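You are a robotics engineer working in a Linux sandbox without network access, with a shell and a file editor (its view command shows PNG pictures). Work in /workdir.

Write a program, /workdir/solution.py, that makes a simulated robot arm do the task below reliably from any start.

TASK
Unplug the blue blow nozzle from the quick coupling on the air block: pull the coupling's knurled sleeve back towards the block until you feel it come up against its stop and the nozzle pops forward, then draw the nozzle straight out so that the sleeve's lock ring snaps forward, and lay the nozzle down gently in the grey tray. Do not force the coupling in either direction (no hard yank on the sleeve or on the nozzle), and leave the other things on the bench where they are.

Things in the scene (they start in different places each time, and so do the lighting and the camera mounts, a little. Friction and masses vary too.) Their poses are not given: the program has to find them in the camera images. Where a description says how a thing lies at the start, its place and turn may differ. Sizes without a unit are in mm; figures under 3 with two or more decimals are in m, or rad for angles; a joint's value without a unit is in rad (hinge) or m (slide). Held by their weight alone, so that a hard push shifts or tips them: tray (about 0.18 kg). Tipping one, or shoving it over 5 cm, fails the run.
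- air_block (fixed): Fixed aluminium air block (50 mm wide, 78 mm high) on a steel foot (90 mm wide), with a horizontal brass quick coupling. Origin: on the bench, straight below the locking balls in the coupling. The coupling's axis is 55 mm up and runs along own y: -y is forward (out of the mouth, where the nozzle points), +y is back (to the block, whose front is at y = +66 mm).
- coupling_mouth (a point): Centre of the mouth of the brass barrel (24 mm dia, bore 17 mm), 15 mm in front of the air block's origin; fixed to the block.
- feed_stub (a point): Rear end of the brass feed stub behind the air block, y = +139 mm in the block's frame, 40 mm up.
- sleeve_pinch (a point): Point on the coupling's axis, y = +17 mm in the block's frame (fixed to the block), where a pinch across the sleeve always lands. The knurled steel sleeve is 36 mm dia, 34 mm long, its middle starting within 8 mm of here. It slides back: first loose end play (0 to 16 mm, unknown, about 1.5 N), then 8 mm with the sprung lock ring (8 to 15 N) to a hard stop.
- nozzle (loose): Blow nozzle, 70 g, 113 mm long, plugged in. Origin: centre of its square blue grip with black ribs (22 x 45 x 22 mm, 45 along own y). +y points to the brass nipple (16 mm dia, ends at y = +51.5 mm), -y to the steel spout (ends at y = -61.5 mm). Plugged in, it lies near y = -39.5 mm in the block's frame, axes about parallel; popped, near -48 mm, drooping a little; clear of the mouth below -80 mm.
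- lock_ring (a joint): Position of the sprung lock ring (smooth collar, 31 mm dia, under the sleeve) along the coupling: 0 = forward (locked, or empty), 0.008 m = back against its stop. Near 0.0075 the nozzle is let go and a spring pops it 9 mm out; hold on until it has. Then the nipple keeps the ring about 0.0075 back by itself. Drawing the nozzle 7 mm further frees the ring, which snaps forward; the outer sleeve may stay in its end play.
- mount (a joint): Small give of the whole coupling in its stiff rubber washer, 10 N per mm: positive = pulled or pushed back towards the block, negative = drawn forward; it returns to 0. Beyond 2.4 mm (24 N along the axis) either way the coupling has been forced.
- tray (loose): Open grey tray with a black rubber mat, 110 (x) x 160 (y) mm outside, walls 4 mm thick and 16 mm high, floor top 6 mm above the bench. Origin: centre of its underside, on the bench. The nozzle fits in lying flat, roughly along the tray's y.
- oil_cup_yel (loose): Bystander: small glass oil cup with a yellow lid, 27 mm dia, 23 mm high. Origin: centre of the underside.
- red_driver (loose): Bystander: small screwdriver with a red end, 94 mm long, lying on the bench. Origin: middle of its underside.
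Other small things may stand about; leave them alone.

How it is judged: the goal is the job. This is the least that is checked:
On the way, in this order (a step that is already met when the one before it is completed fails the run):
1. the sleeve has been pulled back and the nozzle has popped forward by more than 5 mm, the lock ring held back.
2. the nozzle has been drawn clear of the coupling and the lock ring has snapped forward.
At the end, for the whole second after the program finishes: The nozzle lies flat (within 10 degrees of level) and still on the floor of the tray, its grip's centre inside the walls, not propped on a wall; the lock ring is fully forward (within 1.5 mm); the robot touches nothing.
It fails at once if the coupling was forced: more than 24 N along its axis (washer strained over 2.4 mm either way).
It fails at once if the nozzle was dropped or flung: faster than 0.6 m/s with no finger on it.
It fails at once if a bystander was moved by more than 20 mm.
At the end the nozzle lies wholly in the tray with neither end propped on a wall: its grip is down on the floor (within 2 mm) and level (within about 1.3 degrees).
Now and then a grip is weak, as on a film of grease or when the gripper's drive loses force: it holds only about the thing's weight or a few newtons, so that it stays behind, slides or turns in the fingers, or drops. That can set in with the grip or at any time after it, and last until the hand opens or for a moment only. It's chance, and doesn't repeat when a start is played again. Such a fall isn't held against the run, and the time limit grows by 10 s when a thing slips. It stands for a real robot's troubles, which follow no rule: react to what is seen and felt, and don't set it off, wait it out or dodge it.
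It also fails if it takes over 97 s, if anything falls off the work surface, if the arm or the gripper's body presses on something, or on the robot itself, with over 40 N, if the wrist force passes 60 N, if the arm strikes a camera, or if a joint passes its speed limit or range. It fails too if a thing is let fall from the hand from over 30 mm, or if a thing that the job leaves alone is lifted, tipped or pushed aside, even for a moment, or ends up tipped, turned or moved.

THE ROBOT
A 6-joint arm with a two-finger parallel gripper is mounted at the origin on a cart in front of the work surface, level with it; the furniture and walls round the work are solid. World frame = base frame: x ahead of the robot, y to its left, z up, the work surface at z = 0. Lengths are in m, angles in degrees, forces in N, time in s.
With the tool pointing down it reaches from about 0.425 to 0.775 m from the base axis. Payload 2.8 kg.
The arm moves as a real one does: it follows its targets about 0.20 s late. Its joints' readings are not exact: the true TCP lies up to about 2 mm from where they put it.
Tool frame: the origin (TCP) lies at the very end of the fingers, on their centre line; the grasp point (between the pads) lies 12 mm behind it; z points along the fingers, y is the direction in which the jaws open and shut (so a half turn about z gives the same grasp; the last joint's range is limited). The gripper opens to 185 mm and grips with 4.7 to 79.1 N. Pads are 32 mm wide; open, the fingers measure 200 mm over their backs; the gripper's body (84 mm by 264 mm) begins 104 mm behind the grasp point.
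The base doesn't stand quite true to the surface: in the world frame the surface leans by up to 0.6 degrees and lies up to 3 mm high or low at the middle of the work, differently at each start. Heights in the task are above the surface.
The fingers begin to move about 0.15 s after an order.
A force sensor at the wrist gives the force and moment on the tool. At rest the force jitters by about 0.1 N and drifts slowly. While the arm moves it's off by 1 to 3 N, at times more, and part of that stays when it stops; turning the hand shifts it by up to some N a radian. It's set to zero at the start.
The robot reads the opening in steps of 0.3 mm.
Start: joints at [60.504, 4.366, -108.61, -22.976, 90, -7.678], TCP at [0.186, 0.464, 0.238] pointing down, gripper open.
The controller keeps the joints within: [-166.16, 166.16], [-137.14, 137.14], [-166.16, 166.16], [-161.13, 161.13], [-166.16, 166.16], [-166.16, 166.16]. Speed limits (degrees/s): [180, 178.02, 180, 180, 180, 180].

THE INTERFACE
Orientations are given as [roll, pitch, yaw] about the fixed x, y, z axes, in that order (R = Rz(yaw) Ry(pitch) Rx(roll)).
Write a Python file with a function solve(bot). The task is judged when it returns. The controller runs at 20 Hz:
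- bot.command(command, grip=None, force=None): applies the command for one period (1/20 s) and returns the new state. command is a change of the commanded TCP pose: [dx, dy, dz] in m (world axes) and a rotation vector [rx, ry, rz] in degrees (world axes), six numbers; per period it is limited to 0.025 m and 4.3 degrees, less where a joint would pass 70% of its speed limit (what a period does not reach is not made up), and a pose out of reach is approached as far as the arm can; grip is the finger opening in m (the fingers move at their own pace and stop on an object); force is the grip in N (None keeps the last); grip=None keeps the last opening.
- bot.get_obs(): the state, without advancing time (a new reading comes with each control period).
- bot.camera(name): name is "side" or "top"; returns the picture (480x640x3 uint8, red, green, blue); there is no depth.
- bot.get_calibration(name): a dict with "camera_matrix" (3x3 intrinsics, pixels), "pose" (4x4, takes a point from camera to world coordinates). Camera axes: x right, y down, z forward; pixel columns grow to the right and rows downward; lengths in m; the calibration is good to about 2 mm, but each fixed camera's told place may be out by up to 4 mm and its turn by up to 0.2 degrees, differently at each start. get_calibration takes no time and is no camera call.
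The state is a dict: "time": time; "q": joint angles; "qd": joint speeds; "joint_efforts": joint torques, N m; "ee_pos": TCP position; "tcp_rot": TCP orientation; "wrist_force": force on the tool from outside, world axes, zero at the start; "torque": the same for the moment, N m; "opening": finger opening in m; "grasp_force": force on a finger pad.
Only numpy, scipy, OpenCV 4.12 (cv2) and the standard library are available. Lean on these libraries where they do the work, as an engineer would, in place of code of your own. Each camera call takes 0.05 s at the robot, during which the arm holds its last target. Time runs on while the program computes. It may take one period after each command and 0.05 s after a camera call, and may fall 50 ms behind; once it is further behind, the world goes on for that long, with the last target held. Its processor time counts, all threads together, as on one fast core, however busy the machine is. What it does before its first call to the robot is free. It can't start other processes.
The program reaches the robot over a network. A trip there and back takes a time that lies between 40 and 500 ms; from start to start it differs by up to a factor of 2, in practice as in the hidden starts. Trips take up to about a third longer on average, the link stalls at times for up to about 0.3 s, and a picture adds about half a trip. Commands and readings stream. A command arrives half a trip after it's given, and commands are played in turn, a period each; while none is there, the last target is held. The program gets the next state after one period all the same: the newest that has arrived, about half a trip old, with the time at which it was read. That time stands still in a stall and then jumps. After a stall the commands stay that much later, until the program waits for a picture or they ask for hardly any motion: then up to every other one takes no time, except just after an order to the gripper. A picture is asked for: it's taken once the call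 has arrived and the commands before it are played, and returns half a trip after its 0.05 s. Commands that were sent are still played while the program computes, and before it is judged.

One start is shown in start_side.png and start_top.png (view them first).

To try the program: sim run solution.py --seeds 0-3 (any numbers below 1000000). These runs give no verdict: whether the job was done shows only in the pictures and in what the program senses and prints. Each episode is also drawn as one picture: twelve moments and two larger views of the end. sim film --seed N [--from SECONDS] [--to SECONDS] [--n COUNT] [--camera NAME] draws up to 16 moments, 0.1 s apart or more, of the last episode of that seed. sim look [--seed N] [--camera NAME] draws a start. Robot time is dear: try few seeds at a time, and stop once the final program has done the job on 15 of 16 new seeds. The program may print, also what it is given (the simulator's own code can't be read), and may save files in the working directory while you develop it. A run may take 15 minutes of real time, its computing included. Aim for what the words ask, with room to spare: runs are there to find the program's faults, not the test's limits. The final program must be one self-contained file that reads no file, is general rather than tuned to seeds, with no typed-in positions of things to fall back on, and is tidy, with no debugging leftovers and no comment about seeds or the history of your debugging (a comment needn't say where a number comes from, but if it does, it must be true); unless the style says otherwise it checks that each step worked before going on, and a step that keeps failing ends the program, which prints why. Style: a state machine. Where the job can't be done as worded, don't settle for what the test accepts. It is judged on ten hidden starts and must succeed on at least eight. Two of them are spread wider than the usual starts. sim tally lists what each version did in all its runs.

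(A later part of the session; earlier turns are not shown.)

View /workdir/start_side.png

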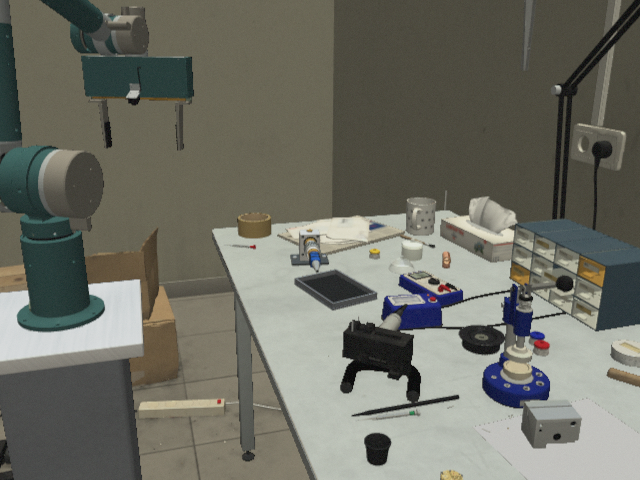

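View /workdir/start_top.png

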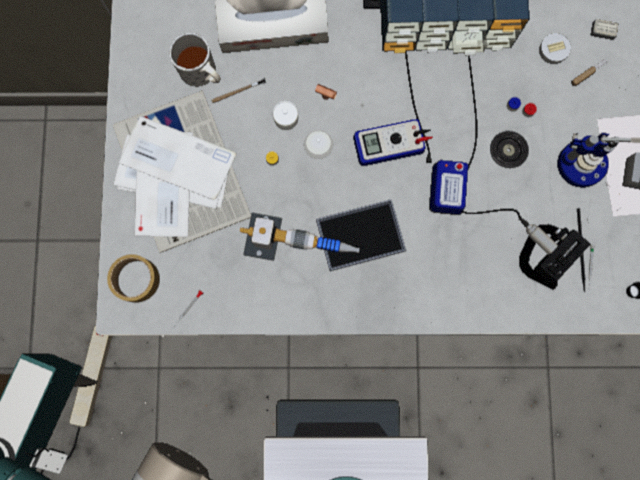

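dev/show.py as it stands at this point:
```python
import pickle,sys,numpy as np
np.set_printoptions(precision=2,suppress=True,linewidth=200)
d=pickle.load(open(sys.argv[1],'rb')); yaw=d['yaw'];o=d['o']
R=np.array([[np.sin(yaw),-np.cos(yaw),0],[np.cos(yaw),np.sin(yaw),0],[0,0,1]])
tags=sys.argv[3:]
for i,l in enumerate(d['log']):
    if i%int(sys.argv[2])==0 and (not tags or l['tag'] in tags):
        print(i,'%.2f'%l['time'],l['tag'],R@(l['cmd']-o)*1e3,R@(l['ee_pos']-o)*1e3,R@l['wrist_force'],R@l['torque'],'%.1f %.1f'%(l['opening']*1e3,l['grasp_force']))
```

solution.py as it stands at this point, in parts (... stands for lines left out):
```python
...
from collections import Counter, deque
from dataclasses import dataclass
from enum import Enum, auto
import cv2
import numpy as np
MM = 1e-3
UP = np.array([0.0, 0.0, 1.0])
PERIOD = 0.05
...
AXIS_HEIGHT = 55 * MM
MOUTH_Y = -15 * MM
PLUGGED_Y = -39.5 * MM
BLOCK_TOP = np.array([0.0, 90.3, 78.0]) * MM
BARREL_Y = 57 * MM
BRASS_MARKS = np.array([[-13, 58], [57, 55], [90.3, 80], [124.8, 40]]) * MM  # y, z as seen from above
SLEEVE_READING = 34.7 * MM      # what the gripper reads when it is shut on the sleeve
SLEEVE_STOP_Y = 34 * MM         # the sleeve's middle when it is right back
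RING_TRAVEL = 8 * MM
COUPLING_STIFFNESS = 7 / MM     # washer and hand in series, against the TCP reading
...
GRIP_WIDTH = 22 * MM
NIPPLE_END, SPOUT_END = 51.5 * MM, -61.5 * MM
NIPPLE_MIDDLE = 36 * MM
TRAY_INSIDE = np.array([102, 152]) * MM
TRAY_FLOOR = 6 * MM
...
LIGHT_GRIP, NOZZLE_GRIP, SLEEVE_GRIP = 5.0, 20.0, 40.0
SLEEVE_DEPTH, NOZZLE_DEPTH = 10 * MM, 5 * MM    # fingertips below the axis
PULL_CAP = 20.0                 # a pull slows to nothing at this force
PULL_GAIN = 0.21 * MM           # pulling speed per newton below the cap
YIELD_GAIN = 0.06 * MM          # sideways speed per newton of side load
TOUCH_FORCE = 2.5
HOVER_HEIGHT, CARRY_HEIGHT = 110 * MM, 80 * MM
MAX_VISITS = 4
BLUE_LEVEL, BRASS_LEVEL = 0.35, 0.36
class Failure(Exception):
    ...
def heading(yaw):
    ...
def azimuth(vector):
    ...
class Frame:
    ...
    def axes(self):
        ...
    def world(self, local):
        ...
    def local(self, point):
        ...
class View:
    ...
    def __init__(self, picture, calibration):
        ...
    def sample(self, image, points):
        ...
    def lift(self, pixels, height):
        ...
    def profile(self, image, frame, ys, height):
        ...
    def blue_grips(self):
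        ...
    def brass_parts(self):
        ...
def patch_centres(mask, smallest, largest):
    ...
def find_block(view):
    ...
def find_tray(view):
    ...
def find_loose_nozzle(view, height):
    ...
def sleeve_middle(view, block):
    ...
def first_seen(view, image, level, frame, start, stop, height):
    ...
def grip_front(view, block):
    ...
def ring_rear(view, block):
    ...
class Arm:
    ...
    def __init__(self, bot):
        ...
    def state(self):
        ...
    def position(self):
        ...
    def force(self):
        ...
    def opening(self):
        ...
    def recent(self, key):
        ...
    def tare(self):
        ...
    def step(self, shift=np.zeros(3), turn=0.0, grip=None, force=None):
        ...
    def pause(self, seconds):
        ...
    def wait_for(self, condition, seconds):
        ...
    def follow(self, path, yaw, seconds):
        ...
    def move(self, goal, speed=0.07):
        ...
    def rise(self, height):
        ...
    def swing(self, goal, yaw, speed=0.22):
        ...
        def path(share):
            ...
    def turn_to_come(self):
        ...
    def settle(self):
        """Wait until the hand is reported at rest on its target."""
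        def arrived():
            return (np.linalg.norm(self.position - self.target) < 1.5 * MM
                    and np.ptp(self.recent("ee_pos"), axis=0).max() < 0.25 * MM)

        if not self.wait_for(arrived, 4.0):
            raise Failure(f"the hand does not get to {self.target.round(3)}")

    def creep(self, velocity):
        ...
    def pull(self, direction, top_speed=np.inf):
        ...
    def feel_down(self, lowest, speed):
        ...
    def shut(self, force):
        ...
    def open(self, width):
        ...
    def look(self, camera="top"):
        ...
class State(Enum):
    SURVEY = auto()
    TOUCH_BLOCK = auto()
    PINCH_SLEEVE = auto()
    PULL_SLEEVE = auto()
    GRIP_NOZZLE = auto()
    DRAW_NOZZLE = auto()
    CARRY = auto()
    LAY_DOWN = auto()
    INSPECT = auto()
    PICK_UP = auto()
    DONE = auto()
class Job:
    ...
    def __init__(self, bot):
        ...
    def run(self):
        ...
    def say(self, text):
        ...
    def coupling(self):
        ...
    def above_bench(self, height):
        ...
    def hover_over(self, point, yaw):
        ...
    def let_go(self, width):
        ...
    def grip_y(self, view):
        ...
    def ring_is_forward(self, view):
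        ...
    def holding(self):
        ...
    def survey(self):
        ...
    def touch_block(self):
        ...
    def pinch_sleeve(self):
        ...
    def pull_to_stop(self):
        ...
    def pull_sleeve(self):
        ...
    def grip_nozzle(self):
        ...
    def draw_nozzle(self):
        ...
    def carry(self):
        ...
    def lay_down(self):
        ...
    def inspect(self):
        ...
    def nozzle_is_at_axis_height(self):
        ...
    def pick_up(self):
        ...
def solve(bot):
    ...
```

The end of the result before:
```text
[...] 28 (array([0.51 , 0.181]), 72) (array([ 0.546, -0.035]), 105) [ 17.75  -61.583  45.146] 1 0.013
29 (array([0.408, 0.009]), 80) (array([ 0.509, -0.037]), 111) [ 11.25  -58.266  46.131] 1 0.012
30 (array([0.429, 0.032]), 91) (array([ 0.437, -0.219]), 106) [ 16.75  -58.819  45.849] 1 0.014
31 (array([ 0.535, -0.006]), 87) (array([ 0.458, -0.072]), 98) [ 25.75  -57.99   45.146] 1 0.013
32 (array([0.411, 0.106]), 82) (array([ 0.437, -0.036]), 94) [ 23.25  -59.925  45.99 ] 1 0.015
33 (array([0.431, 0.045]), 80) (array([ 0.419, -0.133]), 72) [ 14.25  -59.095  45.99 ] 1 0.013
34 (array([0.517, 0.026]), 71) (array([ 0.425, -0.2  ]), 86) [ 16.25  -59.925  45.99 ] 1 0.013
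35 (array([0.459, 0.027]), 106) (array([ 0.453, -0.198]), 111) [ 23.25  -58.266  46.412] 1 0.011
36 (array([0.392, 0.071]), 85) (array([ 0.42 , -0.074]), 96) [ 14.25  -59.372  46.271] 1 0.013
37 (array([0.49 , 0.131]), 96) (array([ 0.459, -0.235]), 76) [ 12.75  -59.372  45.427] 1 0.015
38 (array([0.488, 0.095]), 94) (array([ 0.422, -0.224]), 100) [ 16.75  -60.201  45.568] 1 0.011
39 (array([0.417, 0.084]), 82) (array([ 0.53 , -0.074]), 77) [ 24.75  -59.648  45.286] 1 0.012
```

```bash
cd /workdir; python3 - <<'E'
s=open('solution.py').read()
s=s.replace('''            raise Failure(f"the hand does not get to {self.target.round(3)}")
''','''            raise Failure(f"the hand does not get to {self.target.round(3)}")
        self.target = self.position
''')
open('solution.py','w').write(s)
E
sim run dev/logged.py --seeds 0-1
```

```text
seed 0: ran (52.38 s)
  peaks (forces smoothed over 0.04 s; joint_speed as a share of its limit): {'wrist_N': 31.57, 'joint_speed': 0.38}
  printed:
      0.0 s  SURVEY
      0.0 s  TOUCH_BLOCK
      9.0 s  PINCH_SLEEVE
     16.9 s  PULL_SLEEVE
     27.4 s  stop felt at 16.4 N after 8.2 mm of ring travel
     27.8 s  the nozzle has popped by 6.1 mm
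     29.2 s  GRIP_NOZZLE
     32.5 s  DRAW_NOZZLE
     39.0 s  CARRY
     41.7 s  the nipple ends 50 mm from the fingers
     42.0 s  LAY_DOWN
     46.1 s  floor felt +4.6 mm from where expected
     46.8 s  INSPECT
     50.1 s  done: the nozzle lies in the tray
    /workdir/data/run_217770005.pkl block [0.487 0.011 0.   ] 70 tray [ 0.485 -0.162  0.   ] 106 corr [-2.3 -0.   3.2] sleeve 18.2
seed 1: ran (59.93 s)
  peaks (forces smoothed over 0.04 s; joint_speed as a share of its limit): {'wrist_N': 17.49, 'joint_speed': 0.36}
  printed:
      0.0 s  SURVEY
      0.0 s  TOUCH_BLOCK
      8.8 s  PINCH_SLEEVE
     16.5 s  PULL_SLEEVE
     27.7 s  stop felt at 16.5 N after 8.1 mm of ring travel
     28.1 s  the nozzle has popped by 6.1 mm
     29.3 s  GRIP_NOZZLE
     32.4 s  DRAW_NOZZLE
     38.3 s  CARRY
     42.7 s  the nipple ends 49 mm from the fingers
     43.0 s  LAY_DOWN
     52.9 s  floor felt -5.2 mm from where expected
     53.5 s  INSPECT
     58.0 s  done: the nozzle lies in the tray
    /workdir/data/run_217770377.pkl block [0.499 0.179 0.   ] 108 tray [ 0.423 -0.209  0.   ] 82 corr [1.3 0.  0.7] sleeve 18.2
seed 0 drawn, picture: /workdir/pics/film_7_0.png
seed 1 drawn, picture: /workdir/pics/film_7_1.png
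2 run
```

View /workdir/pics/film_7_0.png

```bash
cd /workdir; sed -i "s/R@l\['wrist_force'\],R@l\['torque'\]/R@(l['wrist_force']-l.get('zero',0))/" dev/show.py; python3 dev/show.py data/run_217770005.pkl 5 | sed -n '18,200p'
```

```bash
cd /workdir; python3 dev/show.py data/run_217770377.pkl 5 | sed -n '18,230p'
```

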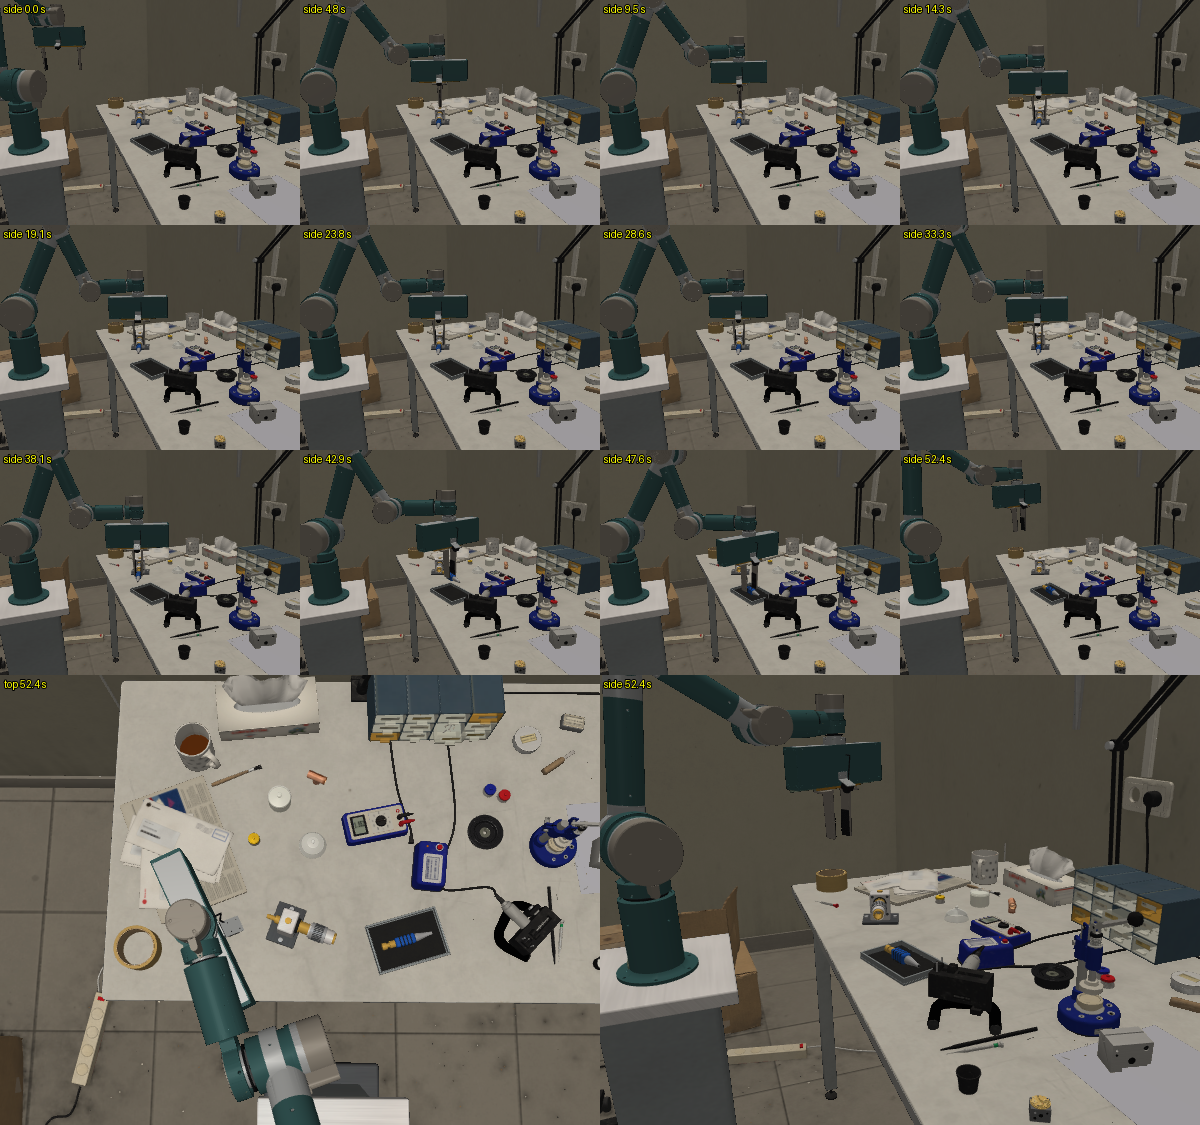

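```text
85 4.83 TOUCH_BLOCK [-0.  90.3 32. ] [ 0.16 90.87 33.16] [-0.36  0.06 -0.09] 0.6 0.0
90 5.07 TOUCH_BLOCK [ 0.16 90.87 32.77] [ 0.16 90.81 32.95] [ 0.01 -0.1  -0.09] 0.6 0.0
95 5.33 TOUCH_BLOCK [ 0.16 90.87 32.27] [ 0.09 90.78 32.8 ] [ 0.06 -0.03  0.01] 0.6 0.0
100 5.59 TOUCH_BLOCK [ 0.16 90.87 31.77] [ 0.   90.77 32.64] [-0.19 -0.05  0.06] 0.6 0.0
105 5.83 TOUCH_BLOCK [ 0.16 90.87 31.27] [ 0.08 90.79 32.28] [ 0.07 -0.06  0.03] 0.6 0.0
110 6.08 TOUCH_BLOCK [ 0.16 90.87 30.77] [ 0.1  90.77 31.79] [ 0.07  0.17 -0.08] 0.6 0.0
115 6.33 TOUCH_BLOCK [ 0.16 90.87 30.27] [ 0.08 90.78 31.31] [ 0.11 -0.09  0.12] 0.6 0.0
120 6.59 TOUCH_BLOCK [ 0.16 90.87 29.77] [ 0.09 90.79 30.82] [ 0.05  0.11 -0.03] 0.6 0.0
125 6.84 TOUCH_BLOCK [ 0.16 90.87 29.27] [ 0.07 90.78 30.32] [-0.01  0.11  0.04] 0.6 0.0
130 7.04 TOUCH_BLOCK [ 0.16 90.87 28.77] [ 0.07 90.79 29.93] [-0.02  0.12  0.13] 0.6 0.0
135 7.34 TOUCH_BLOCK [ 0.16 90.87 28.27] [ 0.07 90.78 29.31] [ 0.18 -0.01  0.03] 0.6 0.0
140 7.57 TOUCH_BLOCK [ 0.16 90.87 27.77] [ 0.07 90.77 28.86] [0.17 0.1  0.08] 0.6 0.0
145 7.79 TOUCH_BLOCK [ 0.16 90.87 27.27] [ 0.07 90.77 28.42] [ 0.19  0.24 -0.07] 0.6 0.0
150 8.08 TOUCH_BLOCK [ 0.16 90.87 26.77] [ 0.06 90.76 27.81] [0.26 0.2  0.05] 0.6 0.0
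155 8.33 TOUCH_BLOCK [ 0.16 90.87 26.27] [ 0.08 90.77 27.35] [ 0.26 -0.19  0.18] 0.6 0.0
160 8.59 TOUCH_BLOCK [ 0.16 90.87 25.77] [ 0.08 90.77 26.82] [0.12 0.06 0.09] 0.6 0.0
165 8.82 TOUCH_BLOCK [ 0.16 90.87 25.27] [ 0.09 90.79 26.37] [0.08 0.04 0.02] 0.6 0.0
170 9.09 PINCH_SLEEVE [ 0.16 90.87 30.44] [ 0.11 90.79 26.17] [-7.08 -3.61 10.04] 0.6 4.9
175 9.34 PINCH_SLEEVE [ 0.16 90.87 43.19] [ 0.11 90.78 26.11] [-13.78  -7.04  19.44] 0.6 9.7
180 9.57 PINCH_SLEEVE [ 0.16 90.87 57.18] [ 0.13 90.79 26.11] [-17.42  -8.92  24.85] 0.6 12.4
185 9.84 PINCH_SLEEVE [ 0.9  79.55 58.19] [-2.91 89.53 31.55] [-0.26 -0.   -0.03] 0.6 0.0
190 10.07 PINCH_SLEEVE [ 1.51 45.19 58.19] [-0.7  90.46 43.79] [ 0.08  0.28 -0.78] 17.8 0.0
195 10.34 PINCH_SLEEVE [ 0.22 18.05 58.19] [ 0.81 89.56 57.21] [-0.38  0.3  -0.52] 63.0 0.0
200 10.58 PINCH_SLEEVE [ 0.   15.25 54.27] [ 1.69 70.43 58.06] [-0.06  0.23  0.13] 64.9 0.0
205 10.84 PINCH_SLEEVE [ 0.   15.25 33.66] [ 1.18 35.89 57.85] [ 0.16 -0.8  -0.53] 64.9 0.0
210 11.07 PINCH_SLEEVE [ 0.   15.25  7.91] [ 0.28 18.01 57.85] [-0.09 -0.42 -0.17] 64.9 0.0
215 11.34 PINCH_SLEEVE [ 0.   15.25 -6.37] [ 1.14 15.93 50.8 ] [-0.12  0.08  0.46] 64.9 0.0
220 11.57 PINCH_SLEEVE [ 0.   15.25 -6.81] [ 0.38 15.59 28.43] [ 0.17 -0.01  0.29] 64.9 0.0
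225 11.84 PINCH_SLEEVE [ 0.   15.25 -6.81] [-0.29 15.4   3.36] [-0.01 -0.46 -0.15] 64.9 0.0
230 12.07 PINCH_SLEEVE [ 0.   15.25 -6.81] [-0.32 15.22 -5.77] [ 0.29 -0.08 -0.24] 64.9 0.0
235 12.34 PINCH_SLEEVE [ 0.   15.25 -6.81] [ 0.16 15.25 -6.56] [0.08 0.1  0.09] 64.9 0.0
240 12.55 PINCH_SLEEVE [ 0.04 15.2  -6.85] [-0.01 15.2  -6.94] [ 0.1  -0.04  0.06] 64.9 0.0
245 12.79 PINCH_SLEEVE [ 0.04 15.2  -6.85] [-0.04 15.17 -7.05] [ 0.15  0.1  -0.02] 64.9 0.0
250 13.05 PINCH_SLEEVE [ 0.04 15.2  -6.85] [-0.09 15.16 -7.11] [ 0.16 -0.06  0.01] 64.9 0.0
255 13.32 PINCH_SLEEVE [ 0.04 15.2  -6.85] [-0.08 15.18 -7.1 ] [ 0.1  -0.13 -0.04] 39.9 0.0
260 13.55 PINCH_SLEEVE [ 0.04 15.2  -6.85] [-0.8  15.16 -7.48] [-9.85  1.18 10.33] 36.5 5.0
265 13.84 PINCH_SLEEVE [ 0.04 15.2  -6.85] [-0.81 15.17 -7.49] [-9.91  1.2  10.31] 36.5 5.0
270 14.08 PINCH_SLEEVE [-0.11 15.21 -6.85] [-0.81 15.15 -7.5 ] [-9.94  1.19 10.4 ] 36.5 5.0
275 14.33 PINCH_SLEEVE [-2.19 15.25 -6.81] [-0.71 15.03 -7.51] [ 0.1  -0.13 -0.09] 45.9 0.0
280 14.57 PINCH_SLEEVE [-2.19 15.25 -6.81] [-0.69 15.04 -7.47] [ 0.07 -0.09  0.06] 46.5 0.0
285 14.82 PINCH_SLEEVE [-2.19 15.25 -6.81] [-1.07 14.94 -7.6 ] [-0.02 -0.08  0.11] 46.5 0.0
290 15.08 PINCH_SLEEVE [-2.19 15.25 -6.81] [-2.58 14.51 -8.44] [-0.03 -0.01 -0.01] 46.5 0.0
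295 15.32 PINCH_SLEEVE [-2.19 15.25 -6.81] [-2.39 14.57 -7.84] [ 0.19 -0.26 -0.05] 46.5 0.0
300 15.53 PINCH_SLEEVE [-2.19 15.25 -6.81] [-2.15 14.63 -7.26] [ 0.04 -0.26 -0.2 ] 46.5 0.0
305 15.83 PINCH_SLEEVE [-2.15 14.65 -7.21] [-2.12 14.71 -7.1 ] [0.1  0.26 0.  ] 46.5 0.0
310 16.09 PINCH_SLEEVE [-2.15 14.65 -7.21] [-2.29 15.21 -7.08] [0.04 0.17 0.08] 46.5 0.0
315 16.30 PINCH_SLEEVE [-2.15 14.65 -7.21] [-2.31 15.28 -7.06] [ 0.08  0.1  -0.08] 44.3 0.0
320 16.57 PINCH_SLEEVE [-2.15 14.65 -7.21] [-2.31 15.26 -7.05] [ 0.24  0.38 -0.16] 34.6 5.0
325 16.82 PINCH_SLEEVE [-2.15 14.65 -7.21] [-2.32 15.27 -7.08] [-0.3   0.23 -1.03] 34.6 5.0
330 17.09 PULL_SLEEVE [-2.15 15.28 -7.22] [-2.31 15.23 -7.07] [ 0.33  0.23 -1.27] 34.6 40.0
335 17.34 PULL_SLEEVE [-2.15 16.33 -7.24] [-2.28 15.26 -7.04] [ 0.37  0.33 -1.36] 34.6 40.0
340 17.58 PULL_SLEEVE [-2.14 17.38 -7.26] [-2.31 15.3  -7.06] [ 0.68  0.07 -1.73] 34.6 40.0
345 17.82 PULL_SLEEVE [-2.11 18.4  -7.3 ] [-2.42 15.54 -7.02] [ 4.38 -1.39 -4.18] 34.6 40.0
350 18.07 PULL_SLEEVE [-2.   19.38 -7.39] [-2.56 16.04 -6.97] [ 9.74 -1.15 -6.9 ] 34.6 40.0
355 18.33 PULL_SLEEVE [-1.83 20.36 -7.51] [-2.71 16.52 -6.93] [ 14.31  -1.53 -10.04] 34.6 40.0
360 18.56 PULL_SLEEVE [-1.61 21.34 -7.7 ] [-2.74 17.35 -6.78] [ 14.37  -1.42 -15.98] 34.6 40.0
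365 18.85 PULL_SLEEVE [-1.39 22.32 -7.99] [-2.83 18.39 -6.65] [ 15.14  -1.26 -23.13] 34.6 40.0
370 19.04 PULL_SLEEVE [-1.18 23.3  -8.3 ] [-2.72 19.21 -6.69] [ 12.14  -1.47 -19.03] 34.6 40.0
375 19.33 PULL_SLEEVE [-1.03 24.28 -8.55] [-2.63 20.58 -6.8 ] [  7.57  -1.44 -13.97] 34.6 40.0
380 19.59 PULL_SLEEVE [-0.94 25.26 -8.72] [-2.51 21.86 -6.93] [ 2.54 -1.28 -5.93] 34.6 40.0
385 19.84 PULL_SLEEVE [-1.02 26.17 -8.65] [-2.07 23.52 -7.37] [-11.6   -6.02  14.33] 34.6 40.0
390 20.09 PULL_SLEEVE [-1.21 26.84 -8.42] [-1.96 24.1  -7.52] [-14.02  -9.07  18.52] 34.6 40.0
395 20.30 PULL_SLEEVE [-1.43 27.4  -8.13] [-1.91 24.81 -7.57] [-15.05  -9.63  20.07] 34.6 40.0
400 20.58 PULL_SLEEVE [-1.64 27.94 -7.85] [-1.95 25.77 -7.49] [-12.27  -9.57  16.43] 34.6 40.0
405 20.84 PULL_SLEEVE [-1.81 28.49 -7.62] [-2.02 26.37 -7.45] [-9.49 -9.36 13.32] 34.6 40.0
410 21.08 PULL_SLEEVE [-1.94 29.05 -7.43] [-2.07 26.69 -7.42] [-7.63 -9.22 11.41] 34.6 40.0
415 21.33 PULL_SLEEVE [-2.04 29.63 -7.27] [-2.12 27.04 -7.41] [-5.6  -9.05  9.58] 34.6 40.0
420 21.57 PULL_SLEEVE [-2.12 30.2  -7.14] [-2.13 27.4  -7.35] [-4.1  -9.14  7.61] 34.6 40.0
425 21.82 PULL_SLEEVE [-2.17 30.77 -7.04] [-2.18 27.71 -7.35] [-2.51 -9.27  5.74] 34.6 40.0
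430 22.07 PULL_SLEEVE [-2.2  31.32 -6.96] [-2.21 28.09 -7.32] [-1.19 -9.48  3.6 ] 34.6 40.0
435 22.15 PULL_SLEEVE [-2.21 31.77 -6.93] [-2.2  28.26 -7.27] [-0.76 -9.44  2.61] 34.6 40.0
440 22.55 PULL_SLEEVE [-2.2  32.2  -6.92] [-2.28 28.88 -7.24] [ 1.51 -9.61 -1.25] 34.6 40.0
445 22.84 PULL_SLEEVE [-2.17 32.76 -6.96] [-2.29 29.51 -7.14] [ 3.5  -7.82 -4.72] 34.6 40.0
450 23.08 PULL_SLEEVE [-2.11 33.39 -7.04] [-2.35 29.87 -7.14] [ 4.49 -8.93 -6.88] 34.6 40.0
455 23.33 PULL_SLEEVE [-2.04 33.96 -7.15] [-2.35 30.13 -7.09] [ 5.07 -9.45 -8.77] 34.6 40.0
460 23.58 PULL_SLEEVE [-1.96 34.5  -7.3 ] [-2.35 30.42 -7.07] [  5.87 -10.16 -11.13] 34.6 40.0
465 23.81 PULL_SLEEVE [-1.88 34.77 -7.46] [-2.33 30.76 -7.14] [  3.85 -11.21  -8.28] 34.6 40.0
470 24.06 PULL_SLEEVE [-1.84 35.   -7.56] [-2.28 31.14 -7.19] [  1.95 -12.21  -5.88] 34.6 40.0
475 24.32 PULL_SLEEVE [-1.82 35.09 -7.6 ] [-2.23 31.51 -7.27] [ -0.12 -12.97  -2.16] 34.6 40.0
480 24.56 PULL_SLEEVE [-1.84 35.31 -7.62] [-2.2  31.76 -7.3 ] [ -1.43 -13.28  -0.31] 34.6 40.0
485 24.82 PULL_SLEEVE [-1.87 35.54 -7.61] [-2.15 32.02 -7.32] [ -2.73 -13.45   1.77] 34.6 40.0
490 25.08 PULL_SLEEVE [-1.91 35.76 -7.58] [-2.16 32.19 -7.34] [ -3.13 -13.63   2.16] 34.6 40.0
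495 25.32 PULL_SLEEVE [-1.96 35.99 -7.54] [-2.15 32.37 -7.33] [ -3.07 -13.86   2.22] 34.6 40.0
500 25.54 PULL_SLEEVE [-2.   36.21 -7.51] [-2.16 32.55 -7.32] [ -2.84 -13.99   1.78] 34.6 40.0
505 25.84 PULL_SLEEVE [-2.04 36.44 -7.49] [-2.19 32.69 -7.33] [ -2.06 -14.1    1.34] 34.6 40.0
510 26.06 PULL_SLEEVE [-2.06 36.66 -7.47] [-2.17 32.77 -7.32] [ -1.59 -14.11   0.79] 34.6 40.0
515 26.34 PULL_SLEEVE [-2.08 36.89 -7.47] [-2.21 32.86 -7.31] [ -0.96 -14.57  -0.39] 34.6 40.0
520 26.58 PULL_SLEEVE [-2.1  37.11 -7.47] [-2.22 32.94 -7.31] [ -0.83 -14.87  -0.92] 34.6 40.0
525 26.79 PULL_SLEEVE [-2.11 37.34 -7.49] [-2.22 32.96 -7.31] [ -0.52 -15.22  -1.57] 34.6 40.0
530 26.92 PULL_SLEEVE [-2.11 37.56 -7.52] [-2.22 33.02 -7.29] [ -0.22 -15.47  -1.88] 34.6 40.0
535 27.32 PULL_SLEEVE [-2.13 37.73 -7.51] [-2.17 33.17 -7.34] [ -1.42 -16.14   0.94] 34.6 40.0
540 27.57 PULL_SLEEVE [-2.13 37.77 -7.51] [-2.18 33.22 -7.39] [ -2.05 -16.73   1.38] 34.6 40.0
545 28.42 PULL_SLEEVE [-2.13 37.56 -7.5 ] [-2.13 33.35 -7.4 ] [ -2.59 -17.55   2.47] 34.6 40.0
550 28.82 PULL_SLEEVE [-2.16 34.64 -7.43] [-2.16 33.35 -7.41] [ -2.36 -17.68   2.23] 34.6 40.0
555 29.05 PULL_SLEEVE [-2.16 34.64 -7.43] [-2.18 33.35 -7.43] [ -2.6  -17.58   2.34] 34.6 40.0
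560 29.27 GRIP_NOZZLE [-2.16 34.27 -7.4 ] [-2.16 33.33 -7.43] [ -2.36 -17.66   2.32] 34.6 40.0
565 29.56 GRIP_NOZZLE [-2.19 21.91 -6.54] [-2.82 35.9  -7.33] [-0.13  0.31 -0.05] 49.9 0.0
570 29.82 GRIP_NOZZLE [-2.23 -2.73 -4.81] [-2.85 36.05 -7.31] [-0.1   0.38  0.08] 52.1 0.0
575 30.06 GRIP_NOZZLE [ -2.27 -28.6   -3.  ] [-1.37 32.7  -7.12] [0.23 0.54 0.17] 52.1 0.0
580 30.15 GRIP_NOZZLE [ -2.3  -44.09  -1.92] [-2.   27.54 -7.45] [-0.34  0.32  0.08] 52.1 0.0
585 30.56 GRIP_NOZZLE [ -2.3  -45.58  -1.81] [ -2.25 -10.25  -4.14] [ 0.03 -0.98  0.31] 52.1 0.0
590 30.78 GRIP_NOZZLE [ -2.3  -45.58  -1.81] [ -2.27 -24.69  -3.11] [-0.23  0.91 -0.11] 52.1 0.0
595 31.01 GRIP_NOZZLE [ -2.3  -45.58  -1.81] [ -2.43 -39.56  -2.06] [-0.05  0.06 -0.03] 52.1 0.0
600 31.29 GRIP_NOZZLE [ -2.3  -45.58  -1.81] [ -2.48 -44.62  -1.74] [ 0.06  0.37 -0.17] 52.1 0.0
605 31.54 GRIP_NOZZLE [ -2.5  -44.81  -1.7 ] [ -2.49 -44.87  -1.69] [0.01 0.02 0.12] 52.1 0.0
610 31.81 GRIP_NOZZLE [ -2.5  -44.81  -1.7 ] [ -2.5 -45.   -1.7] [-0.07  0.1   0.19] 52.1 0.0
615 32.03 GRIP_NOZZLE [ -2.5  -44.81  -1.7 ] [ -2.48 -45.04  -1.69] [0.08 0.02 0.05] 52.1 0.0
620 32.29 GRIP_NOZZLE [ -2.5  -44.81  -1.7 ] [ -2.46 -45.09  -1.67] [ 0.9  -2.12 -0.34] 21.8 20.0
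625 32.55 DRAW_NOZZLE [ -2.5  -45.23  -1.7 ] [ -2.41 -45.35  -1.69] [-0.2  -2.39  0.39] 21.8 20.0
630 32.82 DRAW_NOZZLE [ -2.51 -46.28  -1.7 ] [ -2.41 -45.36  -1.7 ] [-0.23 -2.29  0.47] 21.8 20.0
635 33.06 DRAW_NOZZLE [ -2.51 -47.33  -1.69] [ -2.42 -45.35  -1.7 ] [-0.37 -2.42  0.39] 21.8 20.0
640 33.32 DRAW_NOZZLE [ -2.51 -48.38  -1.68] [ -2.46 -45.71  -1.69] [ 1.15  0.06 -0.75] 21.8 20.0
645 33.57 DRAW_NOZZLE [ -2.49 -49.36  -1.71] [ -2.52 -46.19  -1.63] [ 2.35  3.61 -2.75] 21.8 20.0
650 33.82 DRAW_NOZZLE [ -2.45 -50.19  -1.74] [ -2.57 -47.16  -1.63] [ 3.    4.63 -2.9 ] 21.8 20.0
655 34.07 DRAW_NOZZLE [ -2.41 -51.02  -1.78] [ -2.52 -48.22  -1.6 ] [ 1.9   4.53 -1.97] 21.8 20.0
660 34.32 DRAW_NOZZLE [ -2.38 -51.83  -1.81] [ -2.53 -49.17  -1.7 ] [ 1.85  4.07 -1.7 ] 21.8 20.0
665 34.57 DRAW_NOZZLE [ -2.36 -52.69  -1.83] [ -2.52 -51.66  -1.97] [-0.11 -0.76 -0.19] 21.8 20.0
670 34.78 DRAW_NOZZLE [ -2.36 -53.74  -1.83] [ -2.51 -52.16  -1.86] [ 0.12  0.12 -0.46] 21.8 20.0
675 35.07 DRAW_NOZZLE [ -2.36 -54.78  -1.85] [ -2.38 -52.53  -1.82] [ 0.01  0.06 -0.84] 21.8 20.0
680 35.32 DRAW_NOZZLE [ -2.36 -55.83  -1.86] [ -2.35 -53.33  -1.88] [-0.07 -0.07 -0.6 ] 21.8 20.0
685 35.55 DRAW_NOZZLE [ -2.36 -57.23  -1.86] [ -2.38 -54.27  -1.8 ] [ 0.01 -0.04 -0.98] 21.8 20.0
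690 35.82 DRAW_NOZZLE [ -2.36 -61.23  -1.86] [ -2.36 -55.33  -1.83] [-0.18 -0.01 -0.99] 21.8 20.0
695 36.05 DRAW_NOZZLE [ -2.36 -65.52  -1.86] [ -2.35 -56.47  -1.82] [ 0.06  0.03 -0.71] 21.8 20.0
700 36.31 DRAW_NOZZLE [ -2.36 -67.35  -1.86] [ -2.32 -59.21  -1.83] [-0.03 -0.03 -0.94] 21.8 20.0
705 36.52 DRAW_NOZZLE [ -2.36 -67.35  -1.86] [ -2.35 -62.78  -1.85] [ 0.36  0.06 -1.16] 21.8 20.0
710 37.47 DRAW_NOZZLE [ -2.36 -70.32  -1.86] [ -2.36 -67.53  -1.86] [ 0.02  0.18 -0.5 ] 21.8 20.0
715 37.75 DRAW_NOZZLE [ -2.36 -79.13  -1.86] [ -2.34 -67.55  -1.84] [ 0.2  -0.12 -0.56] 21.8 20.0
720 37.99 DRAW_NOZZLE [ -2.36 -85.15  -1.86] [ -2.4  -67.91  -1.87] [ 0.1   0.23 -0.6 ] 21.8 20.0
725 38.26 DRAW_NOZZLE [ -2.36 -85.35  -1.86] [ -2.32 -73.43  -1.82] [-0.22  0.14 -0.58] 21.8 20.0
730 39.17 CARRY [ -2.36 -85.35   1.66] [ -2.34 -85.5   -1.83] [-0.02  0.1  -0.62] 21.8 20.0
735 39.45 CARRY [ -2.36 -85.35  24.67] [ -2.34 -85.52  -1.84] [-0.12 -0.   -0.61] 21.8 20.0
740 39.71 CARRY [  1.35 -89.53  28.19] [ -2.09 -85.54  -1.24] [ 0.21 -0.03 -1.26] 21.8 20.0
745 39.97 CARRY [  20.17 -112.65   28.19] [ -5.03 -85.71  11.  ] [-0.41 -0.24 -0.86] 21.8 20.0
750 40.20 CARRY [  41.99 -144.08   28.19] [ -2.55 -86.09  26.21] [-0.25  0.29  0.14] 21.8 20.0
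755 40.46 CARRY [  53.18 -162.68   28.19] [  8.74 -98.42  29.95] [-0.58  0.97 -0.69] 21.8 20.0
760 40.73 CARRY [  53.51 -163.27   28.19] [  30.23 -126.77   30.1 ] [-1.39 -1.32 -0.28] 21.8 20.0
765 41.77 CARRY [  52.52 -161.91   28.19] [  53.5  -163.4    28.25] [-3.08 -1.6  -0.58] 21.8 20.0
770 42.02 LAY_DOWN [  49.54 -157.81   28.03] [  53.54 -163.48   28.23] [-3.02 -1.63 -0.52] 21.8 20.0
775 42.25 LAY_DOWN [  49.54 -157.81   22.63] [  53.52 -163.5    28.2 ] [-2.98 -1.61 -0.66] 21.8 20.0
780 42.48 LAY_DOWN [  49.54 -157.81   10.84] [  52.55 -162.54   27.56] [-2.46 -2.28 -0.52] 21.8 20.0
785 42.77 LAY_DOWN [  49.54 -157.81   -4.38] [  50.17 -158.81   27.13] [-2.67 -1.72 -0.74] 21.8 20.0
790 43.02 LAY_DOWN [  49.54 -157.81  -19.21] [  50.26 -158.15   20.77] [-2.96 -1.65 -0.27] 21.8 20.0
795 43.27 LAY_DOWN [  49.54 -157.81  -29.92] [  49.66 -158.03    6.58] [-2.69 -2.17  0.15] 21.8 20.0
800 43.51 LAY_DOWN [  49.54 -157.81  -33.81] [  49.53 -158.01   -7.81] [-3.   -1.57 -0.46] 21.8 20.0
805 43.77 LAY_DOWN [  49.54 -157.81  -33.81] [  49.47 -158.    -22.53] [-2.82 -1.65 -0.1 ] 21.8 20.0
810 43.98 LAY_DOWN [  49.54 -157.81  -33.81] [  49.45 -157.99  -30.27] [-2.69 -1.82 -0.37] 21.8 20.0
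815 44.27 LAY_DOWN [  49.54 -157.81  -33.81] [  49.62 -158.02  -33.42] [-3.05 -1.7  -0.59] 22.2 5.0
820 44.49 LAY_DOWN [  49.69 -158.05  -33.73] [  49.66 -158.04  -33.59] [ 0.   -0.05  0.1 ] 22.2 5.0
825 44.74 LAY_DOWN [  49.69 -158.05  -34.13] [  49.59 -158.03  -33.75] [-0.21 -0.1  -0.05] 22.2 5.0
830 45.02 LAY_DOWN [  49.69 -158.05  -34.53] [  49.49 -158.04  -33.93] [ 0.07 -0.02  0.13] 22.2 5.0
835 45.25 LAY_DOWN [  49.69 -158.05  -34.93] [  49.58 -158.03  -34.17] [ 0.03 -0.04  0.03] 22.2 5.0
840 45.52 LAY_DOWN [  49.69 -158.05  -35.33] [  49.55 -158.02  -34.59] [ 0.03 -0.18  0.07] 22.2 5.0
845 45.75 LAY_DOWN [  49.69 -158.05  -35.73] [  49.55 -158.04  -34.96] [-0.11 -0.05  0.08] 22.2 5.0
850 45.99 LAY_DOWN [  49.69 -158.05  -36.13] [  49.67 -158.02  -35.17] [-1.18  0.23  2.38] 22.2 5.0
855 46.21 LAY_DOWN [  49.69 -158.05  -35.21] [  49.81 -158.04  -35.35] [-1.42  0.72  4.25] 22.2 5.0
860 46.50 LAY_DOWN [  49.69 -158.05  -35.21] [  49.89 -157.92  -35.83] [-1.35  1.13  4.56] 21.8 5.0
865 46.77 LAY_DOWN [  49.69 -158.05  -35.21] [  49.88 -157.87  -36.13] [-0.87  1.36  4.55] 21.8 5.0
870 47.01 INSPECT [  49.69 -158.05  -27.53] [  49.47 -157.91  -36.37] [-0.18 -0.43  0.31] 28.4 0.0
875 47.27 INSPECT [  49.69 -158.05   -7.01] [  48.73 -157.81  -36.85] [-0.1   0.01  0.6 ] 41.8 0.0
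880 47.52 INSPECT [  49.69 -158.05   19.6 ] [  48.16 -157.77  -34.49] [ 0.15  0.04 -0.05] 41.8 0.0
885 47.77 INSPECT [  49.69 -158.05   43.53] [  47.36 -157.7   -22.26] [0.06 0.16 0.16] 41.8 0.0
890 48.02 INSPECT [  49.69 -158.05   56.93] [  48.56 -157.82    2.26] [0.05 0.52 1.28] 41.8 0.0
895 48.23 INSPECT [  49.36 -151.79   59.59] [  48.8  -157.84   23.33] [ 0.15 -0.31  0.3 ] 41.8 0.0
900 48.48 INSPECT [  45.9  -115.09   67.82] [  49.03 -157.86   45.64] [0.27 0.2  0.73] 41.8 0.0
905 48.77 INSPECT [ 33.66 -52.68  82.05] [  49.36 -157.12   56.96] [ 0.16 -0.57  0.43] 41.8 0.0
910 49.02 INSPECT [ 7.7  21.84 99.75] [  48.01 -139.51   61.37] [ 1.22 -1.14  0.73] 41.8 0.0
915 49.27 INSPECT [-30.3   92.46 117.78] [ 42.29 -93.6   72.  ] [-0.22 -0.21  0.37] 41.8 0.0
920 49.50 INSPECT [-70.53 146.41 132.93] [ 28.1  -33.86  85.79] [ 0.15 -1.38  1.15] 41.8 0.0
925 49.77 INSPECT [-99.55 177.52 142.52] [ -4.39  47.14 105.46] [-0.12 -0.18 -0.  ] 41.8 0.0
930 50.02 INSPECT [-107.47  185.15  145.  ] [-43.86 112.34 122.73] [0.04 0.92 0.66] 41.8 0.0
```

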